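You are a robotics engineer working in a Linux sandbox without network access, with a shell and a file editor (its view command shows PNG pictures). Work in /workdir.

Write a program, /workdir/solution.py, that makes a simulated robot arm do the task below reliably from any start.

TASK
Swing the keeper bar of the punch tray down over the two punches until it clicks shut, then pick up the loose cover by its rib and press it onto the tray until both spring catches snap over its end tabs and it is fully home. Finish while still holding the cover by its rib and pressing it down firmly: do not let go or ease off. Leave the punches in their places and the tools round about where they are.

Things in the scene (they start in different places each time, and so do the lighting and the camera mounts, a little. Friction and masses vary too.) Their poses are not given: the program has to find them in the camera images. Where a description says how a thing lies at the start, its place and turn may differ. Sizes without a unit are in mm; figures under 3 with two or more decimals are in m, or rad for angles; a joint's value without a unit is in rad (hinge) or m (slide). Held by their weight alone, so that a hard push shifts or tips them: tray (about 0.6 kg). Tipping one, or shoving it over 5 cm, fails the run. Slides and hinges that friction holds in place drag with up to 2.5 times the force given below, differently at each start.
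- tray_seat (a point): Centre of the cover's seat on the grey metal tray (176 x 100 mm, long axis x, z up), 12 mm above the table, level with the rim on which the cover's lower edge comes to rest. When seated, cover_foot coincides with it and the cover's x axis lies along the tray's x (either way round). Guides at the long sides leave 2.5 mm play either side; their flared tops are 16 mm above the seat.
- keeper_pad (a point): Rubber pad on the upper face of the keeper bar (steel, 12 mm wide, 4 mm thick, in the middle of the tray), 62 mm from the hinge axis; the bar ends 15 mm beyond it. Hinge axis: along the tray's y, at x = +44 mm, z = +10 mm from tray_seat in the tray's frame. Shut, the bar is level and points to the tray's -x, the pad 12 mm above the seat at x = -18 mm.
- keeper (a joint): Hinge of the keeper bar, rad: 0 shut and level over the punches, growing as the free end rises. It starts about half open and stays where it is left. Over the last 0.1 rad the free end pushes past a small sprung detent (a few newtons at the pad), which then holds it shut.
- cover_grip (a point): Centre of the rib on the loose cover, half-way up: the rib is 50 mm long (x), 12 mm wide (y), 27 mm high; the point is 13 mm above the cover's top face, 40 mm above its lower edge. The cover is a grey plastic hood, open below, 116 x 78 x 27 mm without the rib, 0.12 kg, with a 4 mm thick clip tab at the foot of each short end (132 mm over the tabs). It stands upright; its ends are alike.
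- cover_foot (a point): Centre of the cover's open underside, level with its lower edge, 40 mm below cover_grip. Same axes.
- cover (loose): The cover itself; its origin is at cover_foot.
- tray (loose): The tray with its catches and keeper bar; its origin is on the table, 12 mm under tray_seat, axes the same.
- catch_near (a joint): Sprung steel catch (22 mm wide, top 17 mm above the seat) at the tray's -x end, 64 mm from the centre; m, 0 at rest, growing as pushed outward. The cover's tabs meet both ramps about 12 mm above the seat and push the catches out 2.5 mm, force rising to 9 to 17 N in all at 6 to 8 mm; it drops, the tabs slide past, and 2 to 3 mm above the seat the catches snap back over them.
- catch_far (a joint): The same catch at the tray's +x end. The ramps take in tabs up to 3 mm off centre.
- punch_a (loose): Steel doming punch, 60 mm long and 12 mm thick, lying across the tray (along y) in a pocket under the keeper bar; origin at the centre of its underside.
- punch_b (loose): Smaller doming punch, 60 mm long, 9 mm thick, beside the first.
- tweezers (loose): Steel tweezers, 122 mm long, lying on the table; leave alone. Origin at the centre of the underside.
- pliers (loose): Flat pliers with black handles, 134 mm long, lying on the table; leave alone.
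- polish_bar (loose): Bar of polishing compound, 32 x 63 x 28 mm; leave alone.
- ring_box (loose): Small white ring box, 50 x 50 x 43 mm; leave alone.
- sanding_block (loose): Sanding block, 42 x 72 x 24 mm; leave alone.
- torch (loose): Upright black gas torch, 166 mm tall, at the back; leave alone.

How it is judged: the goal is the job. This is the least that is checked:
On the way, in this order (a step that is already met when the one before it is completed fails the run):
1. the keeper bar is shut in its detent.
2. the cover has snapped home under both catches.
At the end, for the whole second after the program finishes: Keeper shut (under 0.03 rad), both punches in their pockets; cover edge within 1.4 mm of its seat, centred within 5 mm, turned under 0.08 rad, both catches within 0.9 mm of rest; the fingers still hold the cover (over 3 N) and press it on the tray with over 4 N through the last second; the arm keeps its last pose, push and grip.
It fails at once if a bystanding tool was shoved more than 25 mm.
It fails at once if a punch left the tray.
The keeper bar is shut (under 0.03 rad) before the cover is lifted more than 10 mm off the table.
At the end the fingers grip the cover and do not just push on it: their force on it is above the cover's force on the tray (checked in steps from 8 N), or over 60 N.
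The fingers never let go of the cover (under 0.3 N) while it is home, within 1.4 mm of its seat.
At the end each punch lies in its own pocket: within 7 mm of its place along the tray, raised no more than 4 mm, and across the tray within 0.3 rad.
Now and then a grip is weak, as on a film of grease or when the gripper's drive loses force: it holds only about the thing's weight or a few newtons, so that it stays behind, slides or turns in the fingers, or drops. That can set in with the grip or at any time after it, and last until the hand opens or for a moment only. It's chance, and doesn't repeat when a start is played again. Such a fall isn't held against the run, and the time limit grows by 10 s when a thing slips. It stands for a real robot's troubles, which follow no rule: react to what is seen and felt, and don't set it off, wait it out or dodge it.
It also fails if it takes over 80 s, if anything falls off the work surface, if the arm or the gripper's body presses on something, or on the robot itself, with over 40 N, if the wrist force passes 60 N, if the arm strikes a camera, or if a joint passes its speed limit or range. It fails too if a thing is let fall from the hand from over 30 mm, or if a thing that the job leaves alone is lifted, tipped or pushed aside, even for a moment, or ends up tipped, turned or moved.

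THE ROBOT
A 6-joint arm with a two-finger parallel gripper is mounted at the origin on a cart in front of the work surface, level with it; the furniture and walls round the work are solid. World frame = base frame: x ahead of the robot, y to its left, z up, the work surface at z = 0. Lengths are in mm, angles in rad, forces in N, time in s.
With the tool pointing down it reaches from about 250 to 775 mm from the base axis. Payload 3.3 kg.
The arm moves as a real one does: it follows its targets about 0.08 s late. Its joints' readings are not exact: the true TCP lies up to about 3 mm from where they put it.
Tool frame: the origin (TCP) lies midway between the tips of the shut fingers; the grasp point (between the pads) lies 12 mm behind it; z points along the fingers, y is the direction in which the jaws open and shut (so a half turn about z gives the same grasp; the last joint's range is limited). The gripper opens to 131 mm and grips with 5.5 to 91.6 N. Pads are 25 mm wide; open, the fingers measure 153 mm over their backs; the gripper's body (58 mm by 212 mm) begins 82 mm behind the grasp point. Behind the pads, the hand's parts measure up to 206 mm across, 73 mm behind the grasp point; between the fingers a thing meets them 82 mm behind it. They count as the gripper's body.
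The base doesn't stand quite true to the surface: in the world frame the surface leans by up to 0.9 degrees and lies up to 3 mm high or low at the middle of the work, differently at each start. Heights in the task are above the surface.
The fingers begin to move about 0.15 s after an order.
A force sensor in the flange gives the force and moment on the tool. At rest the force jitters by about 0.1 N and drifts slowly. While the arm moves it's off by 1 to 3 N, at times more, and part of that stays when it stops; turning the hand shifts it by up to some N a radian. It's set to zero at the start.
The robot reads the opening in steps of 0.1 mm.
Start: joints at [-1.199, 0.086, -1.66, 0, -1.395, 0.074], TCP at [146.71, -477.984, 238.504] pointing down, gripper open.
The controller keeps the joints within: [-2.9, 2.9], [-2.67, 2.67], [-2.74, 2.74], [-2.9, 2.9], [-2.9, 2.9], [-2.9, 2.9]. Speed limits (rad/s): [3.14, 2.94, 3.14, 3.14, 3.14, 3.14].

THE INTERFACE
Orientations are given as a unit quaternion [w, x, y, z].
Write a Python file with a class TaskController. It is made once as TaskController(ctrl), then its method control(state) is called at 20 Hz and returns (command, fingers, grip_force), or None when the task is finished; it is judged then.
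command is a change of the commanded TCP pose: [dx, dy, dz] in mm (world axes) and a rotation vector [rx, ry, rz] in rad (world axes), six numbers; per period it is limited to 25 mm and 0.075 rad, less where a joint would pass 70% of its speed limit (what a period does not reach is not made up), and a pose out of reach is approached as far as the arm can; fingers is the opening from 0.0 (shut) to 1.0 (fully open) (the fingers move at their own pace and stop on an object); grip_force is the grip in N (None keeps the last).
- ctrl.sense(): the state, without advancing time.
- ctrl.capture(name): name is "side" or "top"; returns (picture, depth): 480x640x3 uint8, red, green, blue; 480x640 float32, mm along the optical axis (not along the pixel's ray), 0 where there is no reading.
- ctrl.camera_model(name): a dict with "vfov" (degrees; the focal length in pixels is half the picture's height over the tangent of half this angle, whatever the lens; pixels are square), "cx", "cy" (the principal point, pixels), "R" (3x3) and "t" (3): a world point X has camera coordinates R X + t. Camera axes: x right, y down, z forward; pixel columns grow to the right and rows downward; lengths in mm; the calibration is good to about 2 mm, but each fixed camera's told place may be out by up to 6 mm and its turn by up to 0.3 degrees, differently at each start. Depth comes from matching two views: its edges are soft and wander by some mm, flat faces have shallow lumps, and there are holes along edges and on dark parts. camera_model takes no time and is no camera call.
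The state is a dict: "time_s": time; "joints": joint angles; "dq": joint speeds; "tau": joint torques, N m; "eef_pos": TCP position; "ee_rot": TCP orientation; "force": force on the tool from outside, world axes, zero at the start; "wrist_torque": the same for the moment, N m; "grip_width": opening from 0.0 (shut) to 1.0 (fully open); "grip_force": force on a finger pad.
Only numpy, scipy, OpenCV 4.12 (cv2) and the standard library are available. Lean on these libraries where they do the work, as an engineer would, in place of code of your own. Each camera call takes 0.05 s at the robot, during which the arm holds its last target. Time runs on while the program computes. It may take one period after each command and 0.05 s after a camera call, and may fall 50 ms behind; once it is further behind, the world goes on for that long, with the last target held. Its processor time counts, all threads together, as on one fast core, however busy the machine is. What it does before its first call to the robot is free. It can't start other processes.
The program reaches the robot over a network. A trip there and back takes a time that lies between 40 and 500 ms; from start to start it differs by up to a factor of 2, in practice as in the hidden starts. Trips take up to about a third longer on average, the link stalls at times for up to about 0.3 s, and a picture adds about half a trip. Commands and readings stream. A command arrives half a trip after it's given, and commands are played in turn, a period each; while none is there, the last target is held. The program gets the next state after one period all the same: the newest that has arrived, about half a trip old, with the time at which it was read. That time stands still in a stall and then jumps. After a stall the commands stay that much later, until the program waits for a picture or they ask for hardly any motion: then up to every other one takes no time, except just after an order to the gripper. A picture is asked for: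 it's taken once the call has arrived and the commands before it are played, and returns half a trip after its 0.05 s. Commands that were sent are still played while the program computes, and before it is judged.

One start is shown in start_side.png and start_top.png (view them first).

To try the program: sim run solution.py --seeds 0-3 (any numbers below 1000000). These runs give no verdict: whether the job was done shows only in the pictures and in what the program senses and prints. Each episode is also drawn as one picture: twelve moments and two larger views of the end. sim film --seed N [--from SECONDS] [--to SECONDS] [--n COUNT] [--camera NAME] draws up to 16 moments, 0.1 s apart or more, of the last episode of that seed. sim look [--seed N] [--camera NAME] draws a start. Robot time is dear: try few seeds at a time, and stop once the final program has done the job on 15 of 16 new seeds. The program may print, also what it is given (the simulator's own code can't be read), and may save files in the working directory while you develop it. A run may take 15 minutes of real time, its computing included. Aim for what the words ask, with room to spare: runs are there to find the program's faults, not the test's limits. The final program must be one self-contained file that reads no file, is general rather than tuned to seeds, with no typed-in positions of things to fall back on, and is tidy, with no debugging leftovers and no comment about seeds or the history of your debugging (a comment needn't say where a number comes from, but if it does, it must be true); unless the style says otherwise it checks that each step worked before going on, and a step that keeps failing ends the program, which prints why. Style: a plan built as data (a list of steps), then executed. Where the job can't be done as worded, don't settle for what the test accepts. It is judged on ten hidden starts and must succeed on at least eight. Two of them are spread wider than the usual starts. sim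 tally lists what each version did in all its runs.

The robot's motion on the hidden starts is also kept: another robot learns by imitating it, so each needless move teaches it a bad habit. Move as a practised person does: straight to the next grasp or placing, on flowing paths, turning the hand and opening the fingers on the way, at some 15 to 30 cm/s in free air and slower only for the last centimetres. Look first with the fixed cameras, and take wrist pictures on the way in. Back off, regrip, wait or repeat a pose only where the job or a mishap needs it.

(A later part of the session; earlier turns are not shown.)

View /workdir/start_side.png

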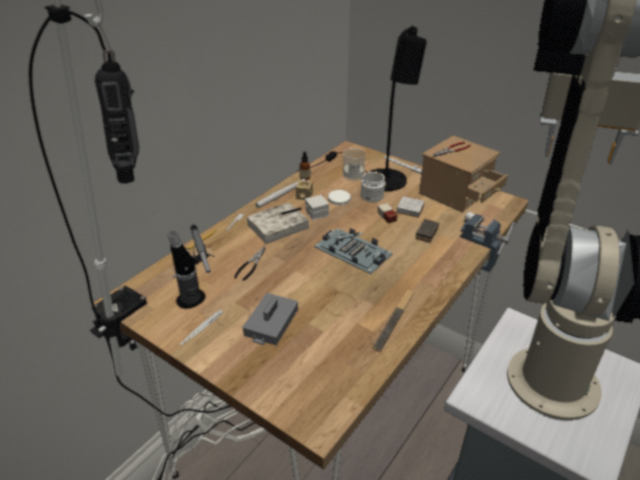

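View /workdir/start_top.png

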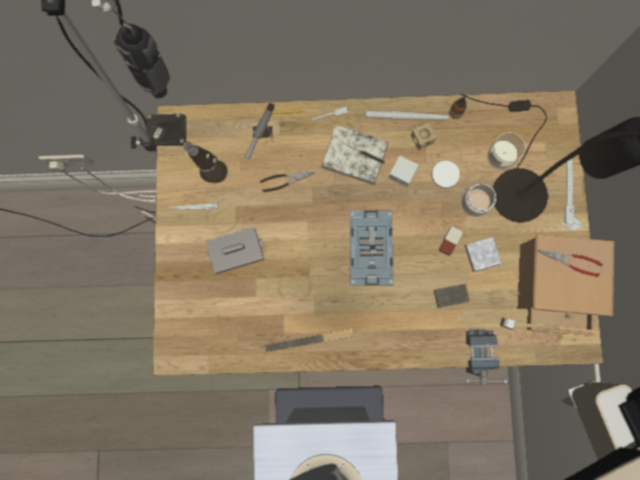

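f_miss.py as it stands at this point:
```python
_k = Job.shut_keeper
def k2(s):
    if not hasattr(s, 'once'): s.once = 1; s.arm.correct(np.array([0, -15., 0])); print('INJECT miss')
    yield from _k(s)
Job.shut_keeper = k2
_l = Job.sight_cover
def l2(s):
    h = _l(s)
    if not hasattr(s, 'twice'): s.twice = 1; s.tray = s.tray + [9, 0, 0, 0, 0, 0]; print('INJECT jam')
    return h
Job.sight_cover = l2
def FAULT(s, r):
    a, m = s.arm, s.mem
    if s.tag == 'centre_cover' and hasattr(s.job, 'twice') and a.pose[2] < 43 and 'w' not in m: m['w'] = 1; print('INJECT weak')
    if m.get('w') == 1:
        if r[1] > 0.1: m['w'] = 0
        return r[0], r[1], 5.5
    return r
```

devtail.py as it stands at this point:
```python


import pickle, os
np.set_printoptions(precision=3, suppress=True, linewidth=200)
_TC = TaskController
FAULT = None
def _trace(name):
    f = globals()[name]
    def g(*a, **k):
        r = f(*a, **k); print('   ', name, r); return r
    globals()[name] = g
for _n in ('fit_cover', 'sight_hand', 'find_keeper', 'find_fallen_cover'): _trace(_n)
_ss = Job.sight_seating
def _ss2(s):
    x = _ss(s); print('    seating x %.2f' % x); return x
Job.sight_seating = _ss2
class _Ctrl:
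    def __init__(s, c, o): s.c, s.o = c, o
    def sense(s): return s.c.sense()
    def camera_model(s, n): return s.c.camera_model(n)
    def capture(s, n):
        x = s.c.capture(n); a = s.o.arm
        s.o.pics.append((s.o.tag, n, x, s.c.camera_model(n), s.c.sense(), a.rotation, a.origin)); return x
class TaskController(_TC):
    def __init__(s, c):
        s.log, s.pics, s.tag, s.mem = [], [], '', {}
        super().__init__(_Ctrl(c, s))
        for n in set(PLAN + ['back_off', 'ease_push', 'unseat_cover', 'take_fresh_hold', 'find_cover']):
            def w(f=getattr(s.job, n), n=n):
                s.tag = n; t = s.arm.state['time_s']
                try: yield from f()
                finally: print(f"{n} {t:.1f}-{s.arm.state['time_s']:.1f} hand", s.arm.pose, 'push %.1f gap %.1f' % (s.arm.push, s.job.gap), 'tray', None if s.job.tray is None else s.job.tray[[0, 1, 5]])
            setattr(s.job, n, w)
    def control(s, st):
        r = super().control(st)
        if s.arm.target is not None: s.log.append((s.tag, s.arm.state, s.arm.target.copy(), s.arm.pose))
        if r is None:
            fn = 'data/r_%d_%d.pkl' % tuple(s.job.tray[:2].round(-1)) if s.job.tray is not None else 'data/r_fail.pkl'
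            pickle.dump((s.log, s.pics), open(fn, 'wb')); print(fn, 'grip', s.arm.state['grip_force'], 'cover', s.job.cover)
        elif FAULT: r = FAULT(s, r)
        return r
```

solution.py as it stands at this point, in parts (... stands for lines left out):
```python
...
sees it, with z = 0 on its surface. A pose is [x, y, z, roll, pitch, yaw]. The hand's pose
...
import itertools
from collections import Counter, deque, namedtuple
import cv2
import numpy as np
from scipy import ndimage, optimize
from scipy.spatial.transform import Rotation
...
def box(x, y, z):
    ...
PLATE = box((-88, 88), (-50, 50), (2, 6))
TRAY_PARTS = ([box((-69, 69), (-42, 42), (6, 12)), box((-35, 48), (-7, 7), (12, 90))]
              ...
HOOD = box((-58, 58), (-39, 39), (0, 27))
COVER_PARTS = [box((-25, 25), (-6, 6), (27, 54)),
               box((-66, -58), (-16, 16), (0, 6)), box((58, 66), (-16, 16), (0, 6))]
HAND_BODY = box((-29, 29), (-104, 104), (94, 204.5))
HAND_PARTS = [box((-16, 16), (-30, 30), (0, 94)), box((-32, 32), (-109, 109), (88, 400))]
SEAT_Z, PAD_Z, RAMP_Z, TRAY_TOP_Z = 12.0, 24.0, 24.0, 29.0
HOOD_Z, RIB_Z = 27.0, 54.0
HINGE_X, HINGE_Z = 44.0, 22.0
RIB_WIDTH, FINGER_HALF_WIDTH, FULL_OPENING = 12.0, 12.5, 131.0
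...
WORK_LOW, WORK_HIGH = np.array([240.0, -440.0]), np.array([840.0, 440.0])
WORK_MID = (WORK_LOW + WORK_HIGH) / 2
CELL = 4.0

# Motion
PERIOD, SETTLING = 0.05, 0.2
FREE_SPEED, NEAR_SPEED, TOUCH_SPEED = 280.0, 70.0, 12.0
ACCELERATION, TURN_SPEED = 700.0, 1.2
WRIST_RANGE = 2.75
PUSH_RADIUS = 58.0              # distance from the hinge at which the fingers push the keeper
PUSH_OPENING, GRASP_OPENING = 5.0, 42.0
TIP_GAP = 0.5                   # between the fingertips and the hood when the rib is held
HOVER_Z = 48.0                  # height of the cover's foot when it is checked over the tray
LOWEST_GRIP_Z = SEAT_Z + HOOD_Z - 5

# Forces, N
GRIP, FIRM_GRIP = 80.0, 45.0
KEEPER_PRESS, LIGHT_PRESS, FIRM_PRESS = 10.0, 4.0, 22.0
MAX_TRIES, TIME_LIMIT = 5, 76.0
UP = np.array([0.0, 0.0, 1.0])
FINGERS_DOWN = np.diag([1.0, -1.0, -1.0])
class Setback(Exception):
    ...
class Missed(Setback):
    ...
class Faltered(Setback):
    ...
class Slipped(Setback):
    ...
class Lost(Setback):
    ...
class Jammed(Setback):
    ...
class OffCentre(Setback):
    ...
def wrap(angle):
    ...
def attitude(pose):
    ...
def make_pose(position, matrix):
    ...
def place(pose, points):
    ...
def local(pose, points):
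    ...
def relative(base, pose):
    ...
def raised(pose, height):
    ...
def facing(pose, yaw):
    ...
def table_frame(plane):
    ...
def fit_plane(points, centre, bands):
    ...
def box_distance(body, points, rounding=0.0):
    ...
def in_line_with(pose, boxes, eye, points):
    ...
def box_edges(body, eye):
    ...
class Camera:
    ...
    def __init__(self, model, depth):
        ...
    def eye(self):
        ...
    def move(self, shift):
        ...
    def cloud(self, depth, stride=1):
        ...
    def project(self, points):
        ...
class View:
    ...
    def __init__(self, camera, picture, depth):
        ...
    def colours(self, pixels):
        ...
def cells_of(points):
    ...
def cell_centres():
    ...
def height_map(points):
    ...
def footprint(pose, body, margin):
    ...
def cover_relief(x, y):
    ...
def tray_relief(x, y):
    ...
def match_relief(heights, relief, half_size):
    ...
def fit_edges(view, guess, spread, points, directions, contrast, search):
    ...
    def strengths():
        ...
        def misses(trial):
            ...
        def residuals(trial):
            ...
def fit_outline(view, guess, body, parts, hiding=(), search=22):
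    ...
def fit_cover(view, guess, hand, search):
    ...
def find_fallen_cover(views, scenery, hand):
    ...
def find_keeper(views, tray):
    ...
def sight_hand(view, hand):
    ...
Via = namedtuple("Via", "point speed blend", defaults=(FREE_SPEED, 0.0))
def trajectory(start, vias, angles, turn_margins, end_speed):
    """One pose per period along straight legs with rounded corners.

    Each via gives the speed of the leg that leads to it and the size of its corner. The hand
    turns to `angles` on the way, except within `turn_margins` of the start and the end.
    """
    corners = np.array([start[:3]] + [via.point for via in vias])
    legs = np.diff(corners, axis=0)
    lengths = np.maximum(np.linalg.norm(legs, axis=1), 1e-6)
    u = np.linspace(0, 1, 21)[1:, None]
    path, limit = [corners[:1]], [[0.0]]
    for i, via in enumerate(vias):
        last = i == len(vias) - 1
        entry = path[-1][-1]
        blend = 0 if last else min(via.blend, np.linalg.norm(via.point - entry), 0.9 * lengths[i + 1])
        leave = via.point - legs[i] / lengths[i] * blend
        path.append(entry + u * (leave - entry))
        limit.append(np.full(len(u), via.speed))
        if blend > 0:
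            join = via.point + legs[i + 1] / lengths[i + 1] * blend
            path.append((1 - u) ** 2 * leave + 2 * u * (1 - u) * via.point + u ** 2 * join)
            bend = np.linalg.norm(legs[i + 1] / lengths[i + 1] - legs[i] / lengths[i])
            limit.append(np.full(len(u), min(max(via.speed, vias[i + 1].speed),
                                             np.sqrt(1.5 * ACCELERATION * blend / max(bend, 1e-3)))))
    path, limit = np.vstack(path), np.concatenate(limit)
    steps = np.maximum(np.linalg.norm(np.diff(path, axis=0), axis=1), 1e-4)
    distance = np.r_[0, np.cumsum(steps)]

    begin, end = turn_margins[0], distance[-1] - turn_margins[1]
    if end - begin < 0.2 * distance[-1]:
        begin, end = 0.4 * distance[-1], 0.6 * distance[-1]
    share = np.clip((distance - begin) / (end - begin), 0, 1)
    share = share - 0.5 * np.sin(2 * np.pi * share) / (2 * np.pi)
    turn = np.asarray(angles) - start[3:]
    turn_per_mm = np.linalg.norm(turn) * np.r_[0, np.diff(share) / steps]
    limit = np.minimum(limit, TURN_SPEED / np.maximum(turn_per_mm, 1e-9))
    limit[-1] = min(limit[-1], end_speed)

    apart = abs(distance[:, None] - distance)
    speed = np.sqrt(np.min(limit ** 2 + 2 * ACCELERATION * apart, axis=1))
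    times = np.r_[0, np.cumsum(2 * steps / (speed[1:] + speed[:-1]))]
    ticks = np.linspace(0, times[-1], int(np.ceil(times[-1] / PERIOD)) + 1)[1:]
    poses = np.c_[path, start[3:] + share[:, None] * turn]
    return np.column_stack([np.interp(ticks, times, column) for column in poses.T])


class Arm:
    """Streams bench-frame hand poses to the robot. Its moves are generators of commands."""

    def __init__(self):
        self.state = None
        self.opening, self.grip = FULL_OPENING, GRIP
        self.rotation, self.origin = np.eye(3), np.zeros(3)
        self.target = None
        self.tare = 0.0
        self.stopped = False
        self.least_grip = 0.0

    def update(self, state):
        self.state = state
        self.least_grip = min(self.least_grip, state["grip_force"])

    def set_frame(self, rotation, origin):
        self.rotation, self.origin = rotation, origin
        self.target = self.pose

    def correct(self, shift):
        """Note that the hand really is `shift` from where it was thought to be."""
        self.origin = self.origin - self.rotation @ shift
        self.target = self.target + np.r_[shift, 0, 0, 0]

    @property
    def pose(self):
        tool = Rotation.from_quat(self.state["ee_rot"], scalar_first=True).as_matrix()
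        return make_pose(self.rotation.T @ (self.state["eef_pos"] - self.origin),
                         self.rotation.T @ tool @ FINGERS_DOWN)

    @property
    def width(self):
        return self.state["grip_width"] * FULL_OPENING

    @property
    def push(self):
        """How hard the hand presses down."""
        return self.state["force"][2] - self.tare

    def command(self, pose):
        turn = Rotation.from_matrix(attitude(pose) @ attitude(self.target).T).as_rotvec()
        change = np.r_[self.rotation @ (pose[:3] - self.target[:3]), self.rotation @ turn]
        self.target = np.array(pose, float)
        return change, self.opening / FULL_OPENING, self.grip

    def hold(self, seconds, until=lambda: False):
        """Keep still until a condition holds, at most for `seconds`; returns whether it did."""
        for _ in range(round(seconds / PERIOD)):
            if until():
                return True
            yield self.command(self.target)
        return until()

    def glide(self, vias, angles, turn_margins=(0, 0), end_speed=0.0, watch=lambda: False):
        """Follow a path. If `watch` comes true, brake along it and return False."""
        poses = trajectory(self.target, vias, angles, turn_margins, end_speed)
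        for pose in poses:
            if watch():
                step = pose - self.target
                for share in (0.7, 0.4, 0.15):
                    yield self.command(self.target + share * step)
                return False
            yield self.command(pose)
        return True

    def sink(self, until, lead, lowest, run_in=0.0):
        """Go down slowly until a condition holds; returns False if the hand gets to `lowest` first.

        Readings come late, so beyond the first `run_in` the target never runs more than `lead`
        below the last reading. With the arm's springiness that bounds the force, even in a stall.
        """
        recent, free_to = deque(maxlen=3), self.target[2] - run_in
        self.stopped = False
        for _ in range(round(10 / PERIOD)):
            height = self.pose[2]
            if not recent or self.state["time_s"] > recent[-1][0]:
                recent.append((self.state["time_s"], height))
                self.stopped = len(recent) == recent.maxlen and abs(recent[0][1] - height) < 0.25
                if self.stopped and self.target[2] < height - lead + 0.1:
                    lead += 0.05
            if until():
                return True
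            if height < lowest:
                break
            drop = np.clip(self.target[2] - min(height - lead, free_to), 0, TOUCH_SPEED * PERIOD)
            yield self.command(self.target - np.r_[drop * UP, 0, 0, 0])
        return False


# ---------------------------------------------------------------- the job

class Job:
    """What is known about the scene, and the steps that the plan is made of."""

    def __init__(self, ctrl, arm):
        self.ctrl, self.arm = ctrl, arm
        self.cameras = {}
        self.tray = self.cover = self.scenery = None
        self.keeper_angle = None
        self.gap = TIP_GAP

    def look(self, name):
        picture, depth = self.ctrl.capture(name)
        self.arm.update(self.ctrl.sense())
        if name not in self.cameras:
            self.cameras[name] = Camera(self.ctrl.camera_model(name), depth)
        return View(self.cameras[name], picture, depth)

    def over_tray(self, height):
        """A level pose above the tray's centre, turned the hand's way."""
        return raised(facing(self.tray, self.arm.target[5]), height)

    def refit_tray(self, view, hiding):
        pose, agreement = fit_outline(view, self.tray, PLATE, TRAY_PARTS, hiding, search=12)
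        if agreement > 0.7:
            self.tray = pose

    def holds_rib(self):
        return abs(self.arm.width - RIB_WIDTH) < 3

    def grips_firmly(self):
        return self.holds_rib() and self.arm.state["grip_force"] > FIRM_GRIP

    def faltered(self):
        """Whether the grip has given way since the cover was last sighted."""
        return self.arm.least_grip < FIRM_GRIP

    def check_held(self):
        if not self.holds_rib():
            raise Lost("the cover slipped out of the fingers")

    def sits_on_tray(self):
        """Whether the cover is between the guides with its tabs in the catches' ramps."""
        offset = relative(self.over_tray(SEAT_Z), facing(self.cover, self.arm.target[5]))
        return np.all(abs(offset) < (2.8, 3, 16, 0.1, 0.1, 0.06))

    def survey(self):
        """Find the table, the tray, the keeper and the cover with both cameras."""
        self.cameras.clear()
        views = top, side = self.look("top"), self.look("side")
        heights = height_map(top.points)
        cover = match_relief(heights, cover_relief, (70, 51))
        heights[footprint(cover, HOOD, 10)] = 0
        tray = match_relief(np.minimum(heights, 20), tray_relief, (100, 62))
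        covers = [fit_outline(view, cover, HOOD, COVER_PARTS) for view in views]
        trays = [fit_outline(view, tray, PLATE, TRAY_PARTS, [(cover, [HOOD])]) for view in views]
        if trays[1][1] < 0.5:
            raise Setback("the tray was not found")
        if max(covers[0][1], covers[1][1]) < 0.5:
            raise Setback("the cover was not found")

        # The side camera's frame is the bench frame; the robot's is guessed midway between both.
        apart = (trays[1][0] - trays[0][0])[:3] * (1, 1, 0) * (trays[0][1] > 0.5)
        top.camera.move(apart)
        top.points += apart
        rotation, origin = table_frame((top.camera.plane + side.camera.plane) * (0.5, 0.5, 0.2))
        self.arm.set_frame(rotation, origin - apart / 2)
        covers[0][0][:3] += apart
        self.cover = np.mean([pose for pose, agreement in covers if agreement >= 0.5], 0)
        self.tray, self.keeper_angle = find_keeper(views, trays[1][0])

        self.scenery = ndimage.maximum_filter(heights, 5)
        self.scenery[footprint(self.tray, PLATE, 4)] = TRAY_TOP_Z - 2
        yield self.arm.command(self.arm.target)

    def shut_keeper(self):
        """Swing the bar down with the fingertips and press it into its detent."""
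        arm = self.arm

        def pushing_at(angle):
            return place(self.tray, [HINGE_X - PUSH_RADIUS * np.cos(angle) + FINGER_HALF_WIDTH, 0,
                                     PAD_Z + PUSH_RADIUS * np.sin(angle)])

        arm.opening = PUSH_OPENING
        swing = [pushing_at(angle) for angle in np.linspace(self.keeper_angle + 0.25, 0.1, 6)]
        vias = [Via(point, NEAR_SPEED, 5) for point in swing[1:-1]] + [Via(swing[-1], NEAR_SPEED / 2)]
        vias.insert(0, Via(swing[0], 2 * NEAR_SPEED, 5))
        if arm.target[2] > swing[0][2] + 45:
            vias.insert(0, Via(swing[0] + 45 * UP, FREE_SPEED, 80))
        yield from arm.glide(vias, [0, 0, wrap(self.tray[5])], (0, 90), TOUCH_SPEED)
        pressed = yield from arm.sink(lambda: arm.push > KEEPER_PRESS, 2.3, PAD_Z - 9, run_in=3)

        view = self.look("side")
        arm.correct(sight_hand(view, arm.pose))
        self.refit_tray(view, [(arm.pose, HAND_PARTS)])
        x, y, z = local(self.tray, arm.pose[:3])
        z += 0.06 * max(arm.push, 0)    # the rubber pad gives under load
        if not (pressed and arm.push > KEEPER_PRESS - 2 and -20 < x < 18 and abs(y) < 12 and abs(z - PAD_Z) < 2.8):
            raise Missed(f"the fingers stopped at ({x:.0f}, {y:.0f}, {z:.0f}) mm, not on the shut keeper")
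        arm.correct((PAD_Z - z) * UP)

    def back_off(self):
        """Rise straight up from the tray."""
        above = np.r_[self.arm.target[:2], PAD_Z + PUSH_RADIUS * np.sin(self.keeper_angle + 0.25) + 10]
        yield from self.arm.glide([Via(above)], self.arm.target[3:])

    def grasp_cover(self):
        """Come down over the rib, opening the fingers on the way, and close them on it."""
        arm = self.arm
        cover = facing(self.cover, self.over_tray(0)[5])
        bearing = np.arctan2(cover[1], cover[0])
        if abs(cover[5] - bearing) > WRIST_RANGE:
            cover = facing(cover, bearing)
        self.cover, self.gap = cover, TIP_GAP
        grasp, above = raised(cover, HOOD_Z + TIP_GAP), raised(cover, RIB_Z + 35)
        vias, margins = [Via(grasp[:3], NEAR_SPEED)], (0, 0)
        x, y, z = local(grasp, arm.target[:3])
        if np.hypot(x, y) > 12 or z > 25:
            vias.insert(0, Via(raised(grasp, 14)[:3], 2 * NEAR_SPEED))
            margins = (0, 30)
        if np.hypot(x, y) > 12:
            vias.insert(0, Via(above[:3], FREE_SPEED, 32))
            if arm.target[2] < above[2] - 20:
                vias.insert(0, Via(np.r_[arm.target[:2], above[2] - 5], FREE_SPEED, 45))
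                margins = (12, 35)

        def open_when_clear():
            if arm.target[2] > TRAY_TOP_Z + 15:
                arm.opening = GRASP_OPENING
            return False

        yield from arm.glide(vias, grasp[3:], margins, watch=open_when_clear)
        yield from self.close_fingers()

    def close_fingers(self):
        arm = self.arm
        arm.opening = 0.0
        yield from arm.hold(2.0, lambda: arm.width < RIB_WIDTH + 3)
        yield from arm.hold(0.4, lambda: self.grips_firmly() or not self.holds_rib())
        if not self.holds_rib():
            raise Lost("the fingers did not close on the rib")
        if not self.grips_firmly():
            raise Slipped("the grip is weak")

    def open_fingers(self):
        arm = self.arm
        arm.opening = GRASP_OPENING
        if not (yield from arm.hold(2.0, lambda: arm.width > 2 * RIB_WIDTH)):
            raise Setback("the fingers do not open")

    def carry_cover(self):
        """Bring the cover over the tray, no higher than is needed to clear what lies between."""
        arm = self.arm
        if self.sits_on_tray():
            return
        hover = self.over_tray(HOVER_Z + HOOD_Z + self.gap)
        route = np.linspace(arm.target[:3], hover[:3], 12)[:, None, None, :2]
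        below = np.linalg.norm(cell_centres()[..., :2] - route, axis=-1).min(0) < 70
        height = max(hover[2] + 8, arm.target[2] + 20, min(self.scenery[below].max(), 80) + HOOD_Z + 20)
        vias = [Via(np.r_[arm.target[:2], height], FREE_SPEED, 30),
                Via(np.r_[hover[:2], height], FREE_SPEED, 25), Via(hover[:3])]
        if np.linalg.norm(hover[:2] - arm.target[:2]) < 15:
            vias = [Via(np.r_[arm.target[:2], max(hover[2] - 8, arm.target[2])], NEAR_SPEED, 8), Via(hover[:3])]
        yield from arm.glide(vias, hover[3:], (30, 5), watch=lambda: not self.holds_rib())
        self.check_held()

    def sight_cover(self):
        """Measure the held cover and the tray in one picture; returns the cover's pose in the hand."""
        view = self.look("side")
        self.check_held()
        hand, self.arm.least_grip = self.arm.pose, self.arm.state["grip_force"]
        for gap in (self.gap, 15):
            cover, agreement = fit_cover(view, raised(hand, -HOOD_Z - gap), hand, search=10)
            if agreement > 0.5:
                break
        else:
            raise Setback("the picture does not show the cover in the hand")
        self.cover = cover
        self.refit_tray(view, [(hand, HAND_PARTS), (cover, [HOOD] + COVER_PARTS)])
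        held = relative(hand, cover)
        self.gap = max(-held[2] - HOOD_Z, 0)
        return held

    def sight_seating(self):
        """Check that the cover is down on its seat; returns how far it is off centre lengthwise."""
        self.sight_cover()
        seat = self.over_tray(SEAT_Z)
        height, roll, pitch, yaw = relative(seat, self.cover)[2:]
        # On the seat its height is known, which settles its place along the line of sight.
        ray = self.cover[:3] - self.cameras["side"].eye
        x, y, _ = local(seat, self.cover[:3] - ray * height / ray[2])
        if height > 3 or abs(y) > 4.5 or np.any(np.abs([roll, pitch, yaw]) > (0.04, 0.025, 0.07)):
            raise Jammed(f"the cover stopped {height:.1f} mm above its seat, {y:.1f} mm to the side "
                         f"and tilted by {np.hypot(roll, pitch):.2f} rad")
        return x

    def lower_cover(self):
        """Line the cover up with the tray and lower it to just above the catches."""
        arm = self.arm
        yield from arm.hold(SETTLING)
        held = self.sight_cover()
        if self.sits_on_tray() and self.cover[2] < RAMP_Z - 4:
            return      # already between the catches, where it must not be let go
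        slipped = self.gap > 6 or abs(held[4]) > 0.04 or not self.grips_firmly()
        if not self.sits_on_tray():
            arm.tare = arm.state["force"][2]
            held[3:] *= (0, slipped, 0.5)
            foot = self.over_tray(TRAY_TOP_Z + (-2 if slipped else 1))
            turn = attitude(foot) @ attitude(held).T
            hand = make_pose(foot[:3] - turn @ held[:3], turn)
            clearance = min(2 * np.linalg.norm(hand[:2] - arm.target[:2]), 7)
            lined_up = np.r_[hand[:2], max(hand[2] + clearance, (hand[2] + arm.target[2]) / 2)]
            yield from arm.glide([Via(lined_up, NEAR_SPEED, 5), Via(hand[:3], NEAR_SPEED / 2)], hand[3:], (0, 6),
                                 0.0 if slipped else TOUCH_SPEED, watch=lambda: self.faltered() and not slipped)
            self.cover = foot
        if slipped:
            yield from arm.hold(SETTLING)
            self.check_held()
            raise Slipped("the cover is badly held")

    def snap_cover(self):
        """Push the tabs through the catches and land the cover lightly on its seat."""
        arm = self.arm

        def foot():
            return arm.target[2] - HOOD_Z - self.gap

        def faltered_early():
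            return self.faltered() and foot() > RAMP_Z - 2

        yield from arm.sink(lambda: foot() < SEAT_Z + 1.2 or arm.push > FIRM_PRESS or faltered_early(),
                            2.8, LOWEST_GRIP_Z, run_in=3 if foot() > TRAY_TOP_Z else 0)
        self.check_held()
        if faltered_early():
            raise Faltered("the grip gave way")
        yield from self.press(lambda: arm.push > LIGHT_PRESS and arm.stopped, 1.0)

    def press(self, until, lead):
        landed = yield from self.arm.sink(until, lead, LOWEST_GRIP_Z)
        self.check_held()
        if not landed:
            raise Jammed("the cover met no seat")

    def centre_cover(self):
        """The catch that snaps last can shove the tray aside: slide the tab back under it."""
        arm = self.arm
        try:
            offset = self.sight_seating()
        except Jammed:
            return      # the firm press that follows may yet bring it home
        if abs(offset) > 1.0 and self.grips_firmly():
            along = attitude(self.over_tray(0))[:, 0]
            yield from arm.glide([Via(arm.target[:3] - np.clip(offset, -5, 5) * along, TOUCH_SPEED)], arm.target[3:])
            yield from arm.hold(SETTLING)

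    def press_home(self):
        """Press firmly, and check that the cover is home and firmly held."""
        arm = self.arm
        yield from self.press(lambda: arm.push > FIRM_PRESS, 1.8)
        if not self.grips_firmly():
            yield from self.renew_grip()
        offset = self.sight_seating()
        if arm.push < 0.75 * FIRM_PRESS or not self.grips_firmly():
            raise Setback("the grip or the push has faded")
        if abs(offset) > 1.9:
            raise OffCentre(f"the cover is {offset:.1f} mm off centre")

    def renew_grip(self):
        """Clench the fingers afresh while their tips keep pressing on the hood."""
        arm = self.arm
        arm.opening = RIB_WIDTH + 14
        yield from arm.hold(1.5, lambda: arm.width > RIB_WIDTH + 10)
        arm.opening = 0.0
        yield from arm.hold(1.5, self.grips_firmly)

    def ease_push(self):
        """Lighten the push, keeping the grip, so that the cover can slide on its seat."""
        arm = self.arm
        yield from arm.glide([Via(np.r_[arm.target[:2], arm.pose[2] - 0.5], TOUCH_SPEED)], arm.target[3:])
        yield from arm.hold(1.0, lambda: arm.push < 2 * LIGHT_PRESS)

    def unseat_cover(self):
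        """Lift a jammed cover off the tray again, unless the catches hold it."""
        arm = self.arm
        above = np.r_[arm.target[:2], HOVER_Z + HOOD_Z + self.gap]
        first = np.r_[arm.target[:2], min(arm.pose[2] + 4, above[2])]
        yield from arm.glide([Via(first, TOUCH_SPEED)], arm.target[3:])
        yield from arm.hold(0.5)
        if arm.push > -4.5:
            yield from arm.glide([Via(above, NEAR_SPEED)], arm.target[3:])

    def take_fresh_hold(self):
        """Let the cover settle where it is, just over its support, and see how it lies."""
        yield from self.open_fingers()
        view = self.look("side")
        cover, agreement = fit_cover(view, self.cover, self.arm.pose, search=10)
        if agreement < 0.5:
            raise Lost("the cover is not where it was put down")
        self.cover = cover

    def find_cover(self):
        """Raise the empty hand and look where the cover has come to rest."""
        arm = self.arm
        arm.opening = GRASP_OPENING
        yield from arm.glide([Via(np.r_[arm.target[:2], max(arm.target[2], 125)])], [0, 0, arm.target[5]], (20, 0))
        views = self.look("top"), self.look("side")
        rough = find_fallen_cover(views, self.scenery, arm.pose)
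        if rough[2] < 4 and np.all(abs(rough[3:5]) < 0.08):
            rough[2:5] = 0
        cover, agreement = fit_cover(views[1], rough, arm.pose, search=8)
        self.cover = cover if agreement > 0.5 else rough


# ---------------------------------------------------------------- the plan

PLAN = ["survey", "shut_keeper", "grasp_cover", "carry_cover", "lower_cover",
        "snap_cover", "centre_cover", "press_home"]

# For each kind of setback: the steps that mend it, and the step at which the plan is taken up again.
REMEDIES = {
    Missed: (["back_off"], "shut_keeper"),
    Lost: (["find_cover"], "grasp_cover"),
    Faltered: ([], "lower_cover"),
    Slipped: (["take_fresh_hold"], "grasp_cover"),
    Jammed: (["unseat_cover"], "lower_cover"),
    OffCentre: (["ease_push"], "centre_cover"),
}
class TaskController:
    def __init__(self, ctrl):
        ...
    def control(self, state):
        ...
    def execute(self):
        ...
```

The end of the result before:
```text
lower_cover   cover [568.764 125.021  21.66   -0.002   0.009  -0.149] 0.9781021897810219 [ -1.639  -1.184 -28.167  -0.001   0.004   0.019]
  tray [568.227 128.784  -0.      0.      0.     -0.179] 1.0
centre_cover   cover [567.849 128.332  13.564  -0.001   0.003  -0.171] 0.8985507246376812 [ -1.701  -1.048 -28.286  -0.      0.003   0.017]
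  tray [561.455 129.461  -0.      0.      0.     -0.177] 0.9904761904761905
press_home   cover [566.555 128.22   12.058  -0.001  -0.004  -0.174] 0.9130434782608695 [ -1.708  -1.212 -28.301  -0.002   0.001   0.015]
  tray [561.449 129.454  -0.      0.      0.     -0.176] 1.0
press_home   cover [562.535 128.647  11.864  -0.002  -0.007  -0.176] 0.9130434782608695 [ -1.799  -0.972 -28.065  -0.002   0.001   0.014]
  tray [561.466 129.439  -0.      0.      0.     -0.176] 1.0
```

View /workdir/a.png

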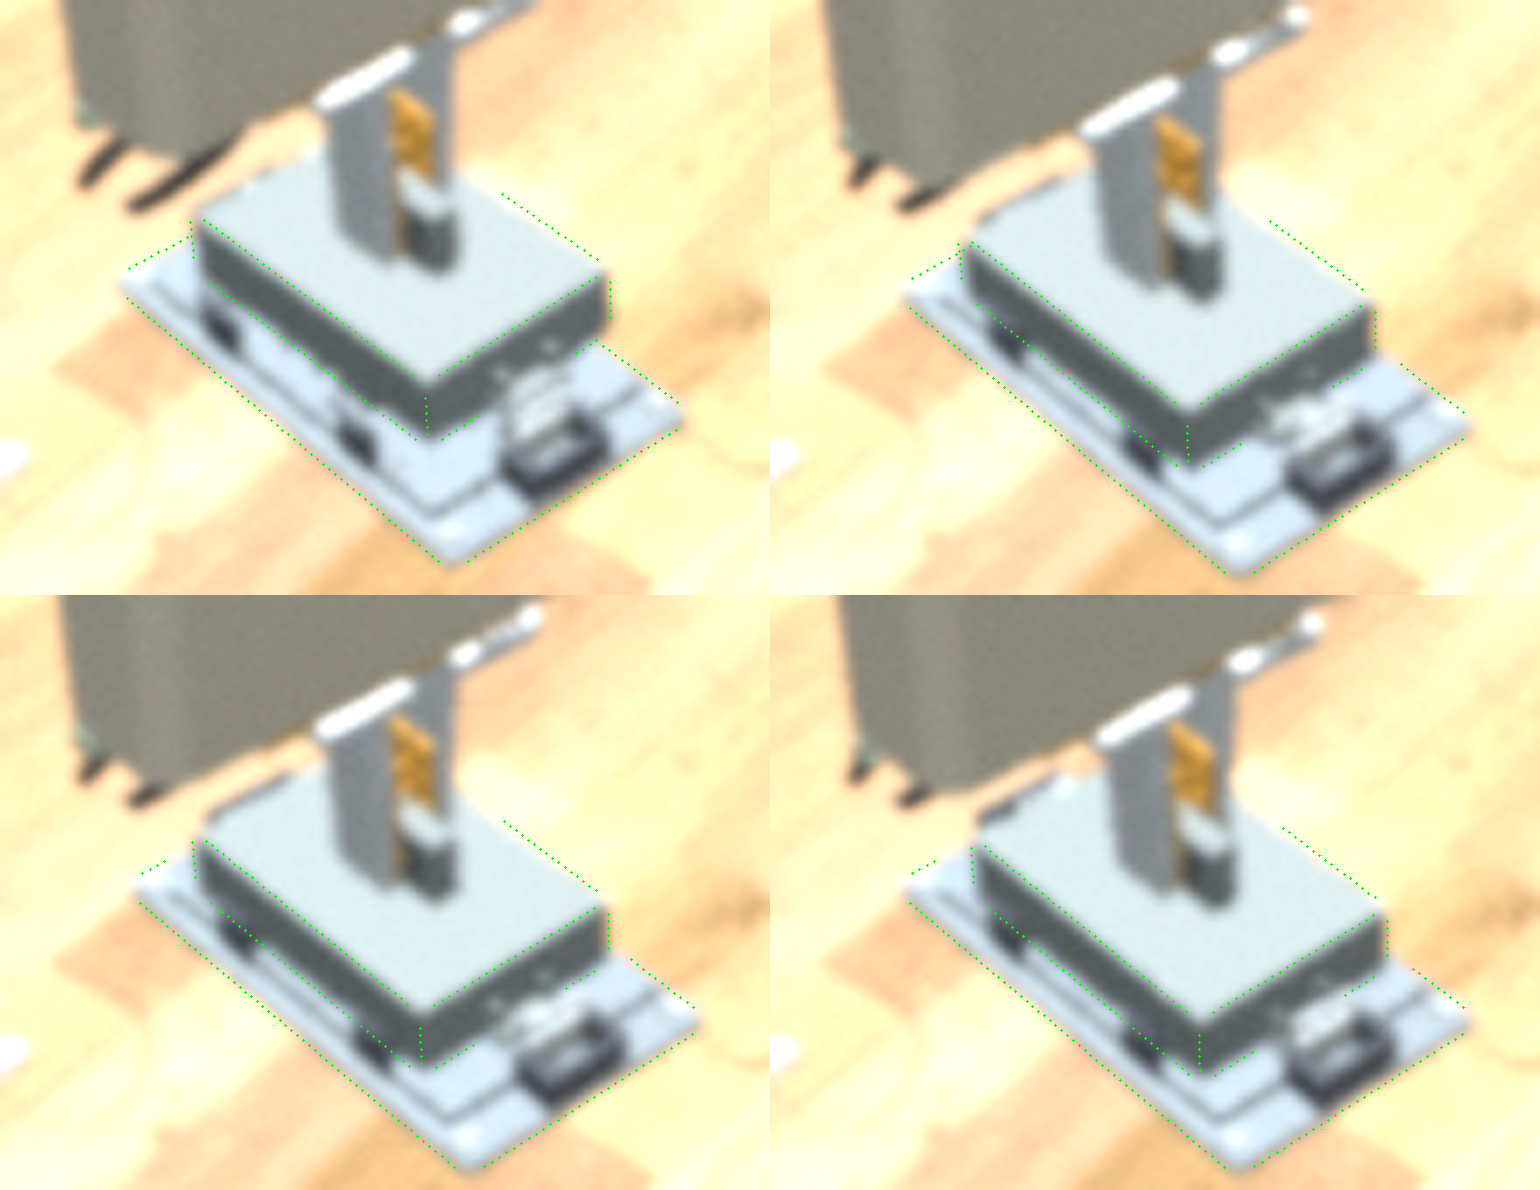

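```bash
cd /workdir; python3 - <<'E'
s=open('solution.py').read()
def R(a,b):
    global s
    assert s.count(a)==1,a
    s=s.replace(a,b)
def between(a,b,new):
    global s
    i=s.index(a); j=s.index(b,i); s=s[:i]+new+s[j:]
R("ACCELERATION, TURN_SPEED = 700.0, 1.2","ACCELERATION = 700.0\nTURN_SPEEDS = np.array([0.35, 0.35, 1.2])      # rad/s in roll, pitch and yaw")
R("""    turn_per_mm = np.linalg.norm(turn) * np.r_[0, np.diff(share) / steps]
    limit = np.minimum(limit, TURN_SPEED / np.maximum(turn_per_mm, 1e-9))
""","""    seconds_per_mm = np.linalg.norm(turn / TURN_SPEEDS) * np.r_[0, np.diff(share) / steps]
    limit = np.minimum(limit, 1 / np.maximum(seconds_per_mm, 1e-9))
""")
R("(2.8, 3, 16,","(2.8, 4.5, 16,")
between("    def centre_cover","    def press_home",'''    def centre_cover(self):
        """The catch that snaps last can shove the tray aside: slide the tab back under it."""
        arm = self.arm
        for _ in range(3):
            try:
                offset = self.sight_seating()
            except Jammed:
                return      # the firm press that follows may yet bring it home
            if abs(offset) < 1.2 or not self.grips_firmly():
                return
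            slide = -np.clip(offset, -8, 8) - np.sign(offset) * WRIST_GIVE
            goal = arm.target[:3] + slide * attitude(self.over_tray(0))[:, 0]
            goal[2] = arm.pose[2] - 0.3     # a light load, so that the cover slides and not the tray
            yield from arm.glide([Via(goal, TOUCH_SPEED)], arm.target[3:])
            yield from arm.hold(SETTLING)

''')
between("    def ease_push","    def unseat_cover","")
R('(["ease_push"], "centre_cover")','([], "centre_cover")')
R("WRIST_RANGE = 2.75\n","WRIST_RANGE = 2.75\nWRIST_GIVE = 0.8                # sideways spring of the hand before a seated cover slides\n")
open('solution.py','w').write(s)
E
sed -i "s/'ease_push', //" devtail.py
cat > f_weak.py <<'E'
def FAULT(s, r):
    a, m = s.arm, s.mem
    if s.tag == 'snap_cover' and a.pose[2] < 46 and 'w' not in m: m['w'] = 1; print('INJECT weak')
    if m.get('w') == 1:
        if r[1] > 0.1: m['w'] = 0
        return r[0], r[1], 5.5
    return r
E
F='grep -v -e survey -e find_keeper -e sight_hand'
cat solution.py devtail.py f_tilt.py > devB.py; cat solution.py devtail.py f_weak.py > devC.py; cat solution.py devtail.py > dev.py
sim run devB.py --seeds 7-7 | $F; sim run devC.py --seeds 3-3 | $F; sim run dev.py --seeds 8-11 | $F
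```

```text
seed 7: ran (22.22 s, 1.01 s of it while the program computed)
  peaks (forces smoothed over 0.04 s; joint_speed as a share of its limit): {'wrist_N': 23.07, 'joint_speed': 0.21}
  printed:
    shut_keeper 0.6-5.9 hand [570.221 132.98   23.012   0.001  -0.001  -0.185] push 16.5 gap 0.5 tray [569.686 128.782  -0.185]
    INJECT tilt
    grasp_cover 5.9-8.4 hand [514.447 -27.087  36.156  -0.001   0.15   -1.13 ] push 0.8 gap 0.5 tray [569.686 128.782  -0.185]
    carry_cover 8.4-10.1 hand [568.605 126.804  85.65    0.002  -0.001  -0.194] push -0.7 gap 0.5 tray [569.686 128.782  -0.185]
        fit_cover (array([568.932, 129.509,  40.359,  -0.   ,  -0.149,  -0.172]), np.float64(0.7919463087248322))
    lower_cover 10.1-11.4 hand [576.568 127.395  62.493  -0.003   0.147  -0.189] push -0.6 gap 9.2 tray [569.629 128.749  -0.185]
    lower_cover: the cover is badly held.
        fit_cover (array([570.672, 126.992,  23.297,  -0.001,   0.004,  -0.172]), np.float64(0.912751677852349))
    take_fresh_hold 11.4-12.3 hand [576.379 127.291  63.062  -0.001   0.147  -0.191] push 0.9 gap 9.2 tray [569.629 128.749  -0.185]
    grasp_cover 12.3-13.3 hand [569.869 125.868  51.818   0.      0.004  -0.174] push 0.3 gap 0.5 tray [569.629 128.749  -0.185]
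    carry_cover 13.3-13.3 hand [569.869 125.868  51.818   0.      0.004  -0.174] push 0.3 gap 0.5 tray [569.629 128.749  -0.185]
        fit_cover (array([570.783, 126.585,  23.456,  -0.   ,   0.007,  -0.159]), np.float64(0.9558823529411765))
    lower_cover 13.3-13.7 hand [570.686 126.736  51.488  -0.001   0.003  -0.172] push 3.9 gap 1.0 tray [570.184 128.786  -0.181]
    snap_cover 13.7-15.1 hand [570.987 126.667  42.774  -0.001   0.003  -0.171] push 10.6 gap 1.0 tray [570.184 128.786  -0.181]
        fit_cover (array([571.767, 126.198,  13.89 ,  -0.001,   0.005,  -0.157]), np.float64(0.875))
        seating x 7.27
        fit_cover (array([566.337, 126.961,  12.926,  -0.003,   0.001,  -0.154]), np.float64(0.8759124087591241))
        seating x 5.06
        fit_cover (array([561.566, 128.008,  12.639,  -0.002,  -0.   ,  -0.156]), np.float64(0.8676470588235294))
        seating x 4.70
    centre_cover 15.1-18.4 hand [555.558 129.754  41.425  -0.001  -0.003  -0.17 ] push 15.1 gap 1.9 tray [557.868 130.847  -0.178]
        fit_cover (array([555.829, 129.369,  12.704,  -0.002,  -0.002,  -0.158]), np.float64(0.9044117647058824))
        seating x 3.99
    press_home 18.4-19.0 hand [555.401 129.842  41.155  -0.001  -0.004  -0.17 ] push 23.1 gap 1.5 tray [552.842 131.876  -0.177]
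    press_home: the cover is 4.0 mm off centre.
        fit_cover (array([555.932, 129.302,  12.53 ,  -0.002,  -0.002,  -0.156]), np.float64(0.8970588235294118))
        seating x 3.95
        fit_cover (array([551.382, 129.814,  12.222,  -0.003,  -0.002,  -0.159]), np.float64(0.8880597014925373))
        seating x -0.82
    centre_cover 19.0-20.2 hand [550.658 130.558  40.876  -0.001  -0.003  -0.17 ] push 13.3 gap 1.7 tray [552.777 131.858  -0.177]
        fit_cover (array([551.063, 130.076,  12.403,  -0.003,  -0.002,  -0.159]), np.float64(0.875))
        seating x -1.02
    press_home 20.2-20.8 hand [550.619 130.565  40.752  -0.001  -0.003  -0.17 ] push 24.1 gap 1.4 tray [552.772 131.866  -0.177]
    Done: the keeper is shut and the cover is home, gripped and pressed.
    data/r_550_130.pkl grip 79.94342923164368 cover [551.063 130.076  12.403  -0.003  -0.002  -0.159]
seed 7 drawn, picture: /workdir/pics/film_24_7.png
1 run
seed 3: ran (20.76 s, 0.8 s of it while the program computed)
  peaks (forces smoothed over 0.04 s; joint_speed as a share of its limit): {'wrist_N': 34.87, 'joint_speed': 0.55}
  printed:
    shut_keeper 0.7-6.2 hand [532.424 213.582  23.055  -0.     -0.001   0.257] push 15.8 gap 0.5 tray [530.189 213.994   0.256]
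    grasp_cover 6.2-9.1 hand [449.085 -75.6    27.866   0.     -0.001   1.458] push 1.0 gap 0.5 tray [530.189 213.994   0.256]
    carry_cover 9.1-11.1 hand [528.566 205.544  84.653   0.005  -0.004   0.266] push -1.2 gap 0.5 tray [530.189 213.994   0.256]
        fit_cover (array([531.733, 213.272,  47.982,  -0.002,  -0.002,   0.259]), np.float64(0.8646616541353384))
    lower_cover 11.1-12.0 hand [529.805 213.949  65.55    0.001  -0.004   0.255] push -0.7 gap 1.3 tray [530.157 213.918   0.257]
    INJECT weak
    snap_cover 12.0-14.1 hand [528.713 213.425  41.714  -0.     -0.001   0.256] push 4.7 gap 1.3 tray [530.157 213.918   0.257]
        fit_cover (array([530.737, 213.52 ,  12.953,  -0.003,  -0.002,   0.263]), np.float64(0.9090909090909091))
        seating x -3.34
    centre_cover 14.1-14.3 hand [528.806 213.514  41.71   -0.     -0.002   0.256] push 4.2 gap 1.8 tray [534.241 215.074   0.263]
        fit_cover (array([531.452, 215.011,  13.732,  -0.002,  -0.006,   0.267]), np.float64(0.9242424242424242))
        seating x -2.13
    press_home 14.3-17.1 hand [530.687 214.237  38.8    -0.     -0.007   0.256] push 22.2 gap 0.0 tray [533.87  217.366   0.263]
    press_home: the cover is -2.1 mm off centre.
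        fit_cover (array([532.611, 213.761,  11.875,  -0.002,  -0.006,   0.268]), np.float64(0.9242424242424242))
        seating x -2.26
        fit_cover (array([532.905, 214.307,  12.39 ,  -0.003,  -0.004,   0.267]), np.float64(0.9318181818181818))
        seating x -1.55
        fit_cover (array([535.064, 215.269,  12.31 ,  -0.003,  -0.003,   0.264]), np.float64(0.9242424242424242))
        seating x 0.76
    centre_cover 17.1-18.9 hand [533.474 215.576  38.812  -0.001  -0.004   0.257] push 21.5 gap 0.0 tray [533.857 217.392   0.264]
        fit_cover (array([535.29 , 215.042,  11.895,  -0.002,  -0.002,   0.265]), np.float64(0.9090909090909091))
        seating x 0.72
    press_home 18.9-19.3 hand [533.533 215.586  38.778  -0.001  -0.004   0.257] push 34.8 gap 0.0 tray [533.877 217.341   0.263]
    Done: the keeper is shut and the cover is home, gripped and pressed.
    data/r_530_220.pkl grip 84.8978682221059 cover [535.29  215.042  11.895  -0.002  -0.002   0.265]
seed 3 drawn, picture: /workdir/pics/film_25_3.png
1 run
seed 8: ran (17.8 s, 0.63 s of it while the program computed)
  peaks (forces smoothed over 0.04 s; joint_speed as a share of its limit): {'wrist_N': 24.56, 'joint_speed': 0.32}
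  printed:
    shut_keeper 0.6-6.2 hand [597.813 181.543  23.155  -0.     -0.001   0.174] push 14.1 gap 0.5 tray [597.117 182.556   0.175]
    grasp_cover 6.2-8.9 hand [566.889 -38.218  27.528  -0.001  -0.001  -1.348] push 2.6 gap 0.5 tray [597.117 182.556   0.175]
    carry_cover 8.9-10.9 hand [598.965 175.942  87.059  -0.     -0.008   0.156] push -0.8 gap 0.5 tray [597.117 182.556   0.175]
        fit_cover (array([595.805, 179.283,  49.019,  -0.002,  -0.003,   0.184]), np.float64(0.8582089552238806))
    lower_cover 10.9-11.8 hand [599.336 184.62   63.03   -0.      0.      0.17 ] push -0.0 gap 1.3 tray [597.129 182.505   0.174]
    snap_cover 11.8-14.2 hand [599.588 184.958  39.889   0.     -0.001   0.169] push 4.6 gap 1.3 tray [597.129 182.505   0.174]
        fit_cover (array([597.106, 182.705,  11.339,  -0.001,  -0.   ,   0.176]), np.float64(0.8120300751879699))
        seating x 2.97
        fit_cover (array([596.316, 182.278,  11.373,  -0.001,  -0.004,   0.176]), np.float64(0.8484848484848485))
        seating x 2.12
        fit_cover (array([593.397, 181.751,  11.578,  -0.001,  -0.004,   0.174]), np.float64(0.8484848484848485))
        seating x -0.73
    centre_cover 14.2-15.9 hand [595.937 184.054  39.736   0.001  -0.005   0.167] push 17.1 gap 1.1 tray [593.861 181.893   0.174]
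        fit_cover (array([593.489, 181.7  ,  11.363,  -0.001,  -0.004,   0.175]), np.float64(0.849624060150376))
        seating x -0.77
    press_home 15.9-16.4 hand [595.931 184.08   39.718   0.001  -0.005   0.168] push 25.6 gap 1.3 tray [593.866 181.894   0.174]
    Done: the keeper is shut and the cover is home, gripped and pressed.
    data/r_590_180.pkl grip 79.96513724327087 cover [593.489 181.7    11.363  -0.001  -0.004   0.175]
seed 9: ran (15.02 s, 0.5 s of it while the program computed)
  peaks (forces smoothed over 0.04 s; joint_speed as a share of its limit): {'wrist_N': 29.67, 'joint_speed': 0.33}
  printed:
    shut_keeper 0.5-5.2 hand [558.207 -58.35   22.996  -0.001  -0.002   0.174] push 16.7 gap 0.5 tray [552.394 -62.669   0.173]
    grasp_cover 5.2-7.8 hand [509.728  97.805  27.544   0.001  -0.001   1.631] push 2.0 gap 0.5 tray [552.394 -62.669   0.173]
    carry_cover 7.8-9.7 hand [552.027 -58.441  83.279   0.002  -0.004   0.183] push -0.6 gap 0.5 tray [552.394 -62.669   0.173]
        fit_cover (array([553.056, -62.381,  49.018,  -0.001,  -0.   ,   0.183]), np.float64(0.8652482269503546))
    lower_cover 9.7-10.5 hand [552.401 -62.604  61.901   0.     -0.      0.167] push -1.1 gap 0.7 tray [552.622 -62.755   0.172]
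    snap_cover 10.5-12.5 hand [552.629 -62.706  39.807  -0.001  -0.001   0.168] push 5.4 gap 0.7 tray [552.622 -62.755   0.172]
        fit_cover (array([552.695, -63.509,  12.122,  -0.001,   0.001,   0.177]), np.float64(0.8571428571428571))
        seating x -1.33
        fit_cover (array([554.156, -63.658,  12.022,  -0.001,  -0.   ,   0.172]), np.float64(0.8))
        seating x 0.05
    centre_cover 12.5-13.3 hand [554.014 -62.788  39.67   -0.001  -0.002   0.167] push 19.0 gap 0.6 tray [553.91  -62.512   0.175]
        fit_cover (array([554.357, -63.89 ,  11.916,  -0.002,  -0.   ,   0.173]), np.float64(0.8071428571428572))
        seating x 0.11
    press_home 13.3-13.6 hand [554.212 -62.813  39.657  -0.001  -0.002   0.167] push 29.9 gap 0.7 tray [553.966 -62.531   0.174]
    Done: the keeper is shut and the cover is home, gripped and pressed.
    data/r_550_-60.pkl grip 79.92630958557129 cover [554.357 -63.89   11.916  -0.002  -0.      0.173]
seed 10: ran (16.37 s, 0.53 s of it while the program computed)
  peaks (forces smoothed over 0.04 s; joint_speed as a share of its limit): {'wrist_N': 26.41, 'joint_speed': 0.55}
  printed:
    shut_keeper 0.6-5.5 hand [527.615 116.532  22.972   0.001  -0.001  -0.211] push 17.1 gap 0.5 tray [524.467 108.912  -0.211]
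    grasp_cover 5.5-8.4 hand [ 479.202 -229.793   27.628    0.      -0.001    0.882] push -0.2 gap 0.5 tray [524.467 108.912  -0.211]
    carry_cover 8.4-10.5 hand [525.358 103.523  85.535  -0.001  -0.007  -0.207] push -0.1 gap 0.5 tray [524.467 108.912  -0.211]
        fit_cover (array([526.532, 105.946,  50.323,  -0.001,  -0.004,  -0.202]), np.float64(0.8613138686131386))
    lower_cover 10.5-11.3 hand [523.555 110.734  62.179  -0.     -0.     -0.215] push -0.3 gap 0.2 tray [524.452 108.857  -0.21 ]
    snap_cover 11.3-13.6 hand [523.785 110.565  38.716  -0.     -0.001  -0.216] push 6.4 gap 0.2 tray [524.452 108.857  -0.21 ]
        fit_cover (array([524.432, 108.98 ,  11.655,  -0.002,  -0.001,  -0.202]), np.float64(0.8432835820895522))
        seating x -0.90
    centre_cover 13.6-13.8 hand [523.815 110.58   38.72   -0.     -0.001  -0.216] push 7.3 gap 0.1 tray [524.969 108.575  -0.209]
        fit_cover (array([524.405, 109.03 ,  11.566,  -0.002,  -0.   ,  -0.202]), np.float64(0.8208955223880597))
        seating x -1.05
    press_home 13.8-14.9 hand [523.81  110.607  38.669  -0.     -0.001  -0.215] push 26.5 gap 0.1 tray [525.012 108.597  -0.21 ]
    Done: the keeper is shut and the cover is home, gripped and pressed.
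    data/r_530_110.pkl grip 80.0352057869312 cover [524.405 109.03   11.566  -0.002  -0.     -0.202]
seed 11: ran (18.41 s, 0.6 s of it while the program computed)
  peaks (forces smoothed over 0.04 s; joint_speed as a share of its limit): {'wrist_N': 23.03, 'joint_speed': 0.54}
  printed:
    shut_keeper 0.5-5.9 hand [428.453 220.514  22.738  -0.     -0.001  -0.278] push 21.0 gap 0.5 tray [426.343 217.839  -0.278]
    grasp_cover 5.9-8.7 hand [575.912 -30.532  27.682   0.     -0.001   0.968] push 0.3 gap 0.5 tray [426.343 217.839  -0.278]
    carry_cover 8.7-9.4 hand [564.937  -7.264  88.699  -0.007  -0.009   0.856] push 0.3 gap 0.5 tray [426.343 217.839  -0.278]
    carry_cover: the cover slipped out of the fingers.
        find_fallen_cover [573.328 -26.523  -0.187   0.025   0.001   0.988]
        fit_cover (array([574.948, -27.053,   0.218,  -0.001,  -0.003,   0.944]), np.float64(0.8853503184713376))
    find_cover 9.4-10.2 hand [557.008   2.729 127.18   -0.002  -0.004   0.837] push 0.4 gap 0.5 tray [426.343 217.839  -0.278]
    grasp_cover 10.2-11.6 hand [574.983 -27.337  28.091  -0.001  -0.004   0.944] push 1.8 gap 0.5 tray [426.343 217.839  -0.278]
    carry_cover 11.6-13.6 hand [429.358 216.899  85.492   0.007  -0.002  -0.279] push -0.9 gap 0.5 tray [426.343 217.839  -0.278]
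        fit_cover (array([426.452, 216.206,  45.898,  -0.004,   0.001,  -0.269]), np.float64(0.9097744360902256))
    lower_cover 13.6-14.4 hand [427.212 218.806  66.178   0.001  -0.001  -0.283] push -1.1 gap 4.1 tray [426.31  217.79   -0.278]
    snap_cover 14.4-16.4 hand [426.948 218.6    42.816  -0.001  -0.001  -0.283] push 6.7 gap 4.1 tray [426.31  217.79   -0.278]
        fit_cover (array([426.165, 217.607,  11.67 ,  -0.005,  -0.001,  -0.27 ]), np.float64(0.6538461538461539))
        seating x -0.99
    centre_cover 16.4-16.6 hand [426.966 218.595  42.805  -0.001  -0.001  -0.283] push 11.7 gap 4.1 tray [426.805 217.119  -0.273]
        fit_cover (array([426.095, 217.597,  11.845,  -0.005,  -0.001,  -0.274]), np.float64(0.6076923076923076))
        seating x -0.95
    press_home 16.6-17.0 hand [427.095 218.675  42.783  -0.     -0.001  -0.283] push 24.1 gap 3.9 tray [426.832 217.134  -0.274]
    Done: the keeper is shut and the cover is home, gripped and pressed.
    data/r_430_220.pkl grip 80.00728368759155 cover [426.095 217.597  11.845  -0.005  -0.001  -0.274]
seed 8 drawn, picture: /workdir/pics/film_29_8.png
seed 9 drawn, picture: /workdir/pics/film_29_9.png
seed 10 drawn, picture: /workdir/pics/film_29_10.png
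seed 11 drawn, picture: /workdir/pics/film_29_11.png
4 run
```

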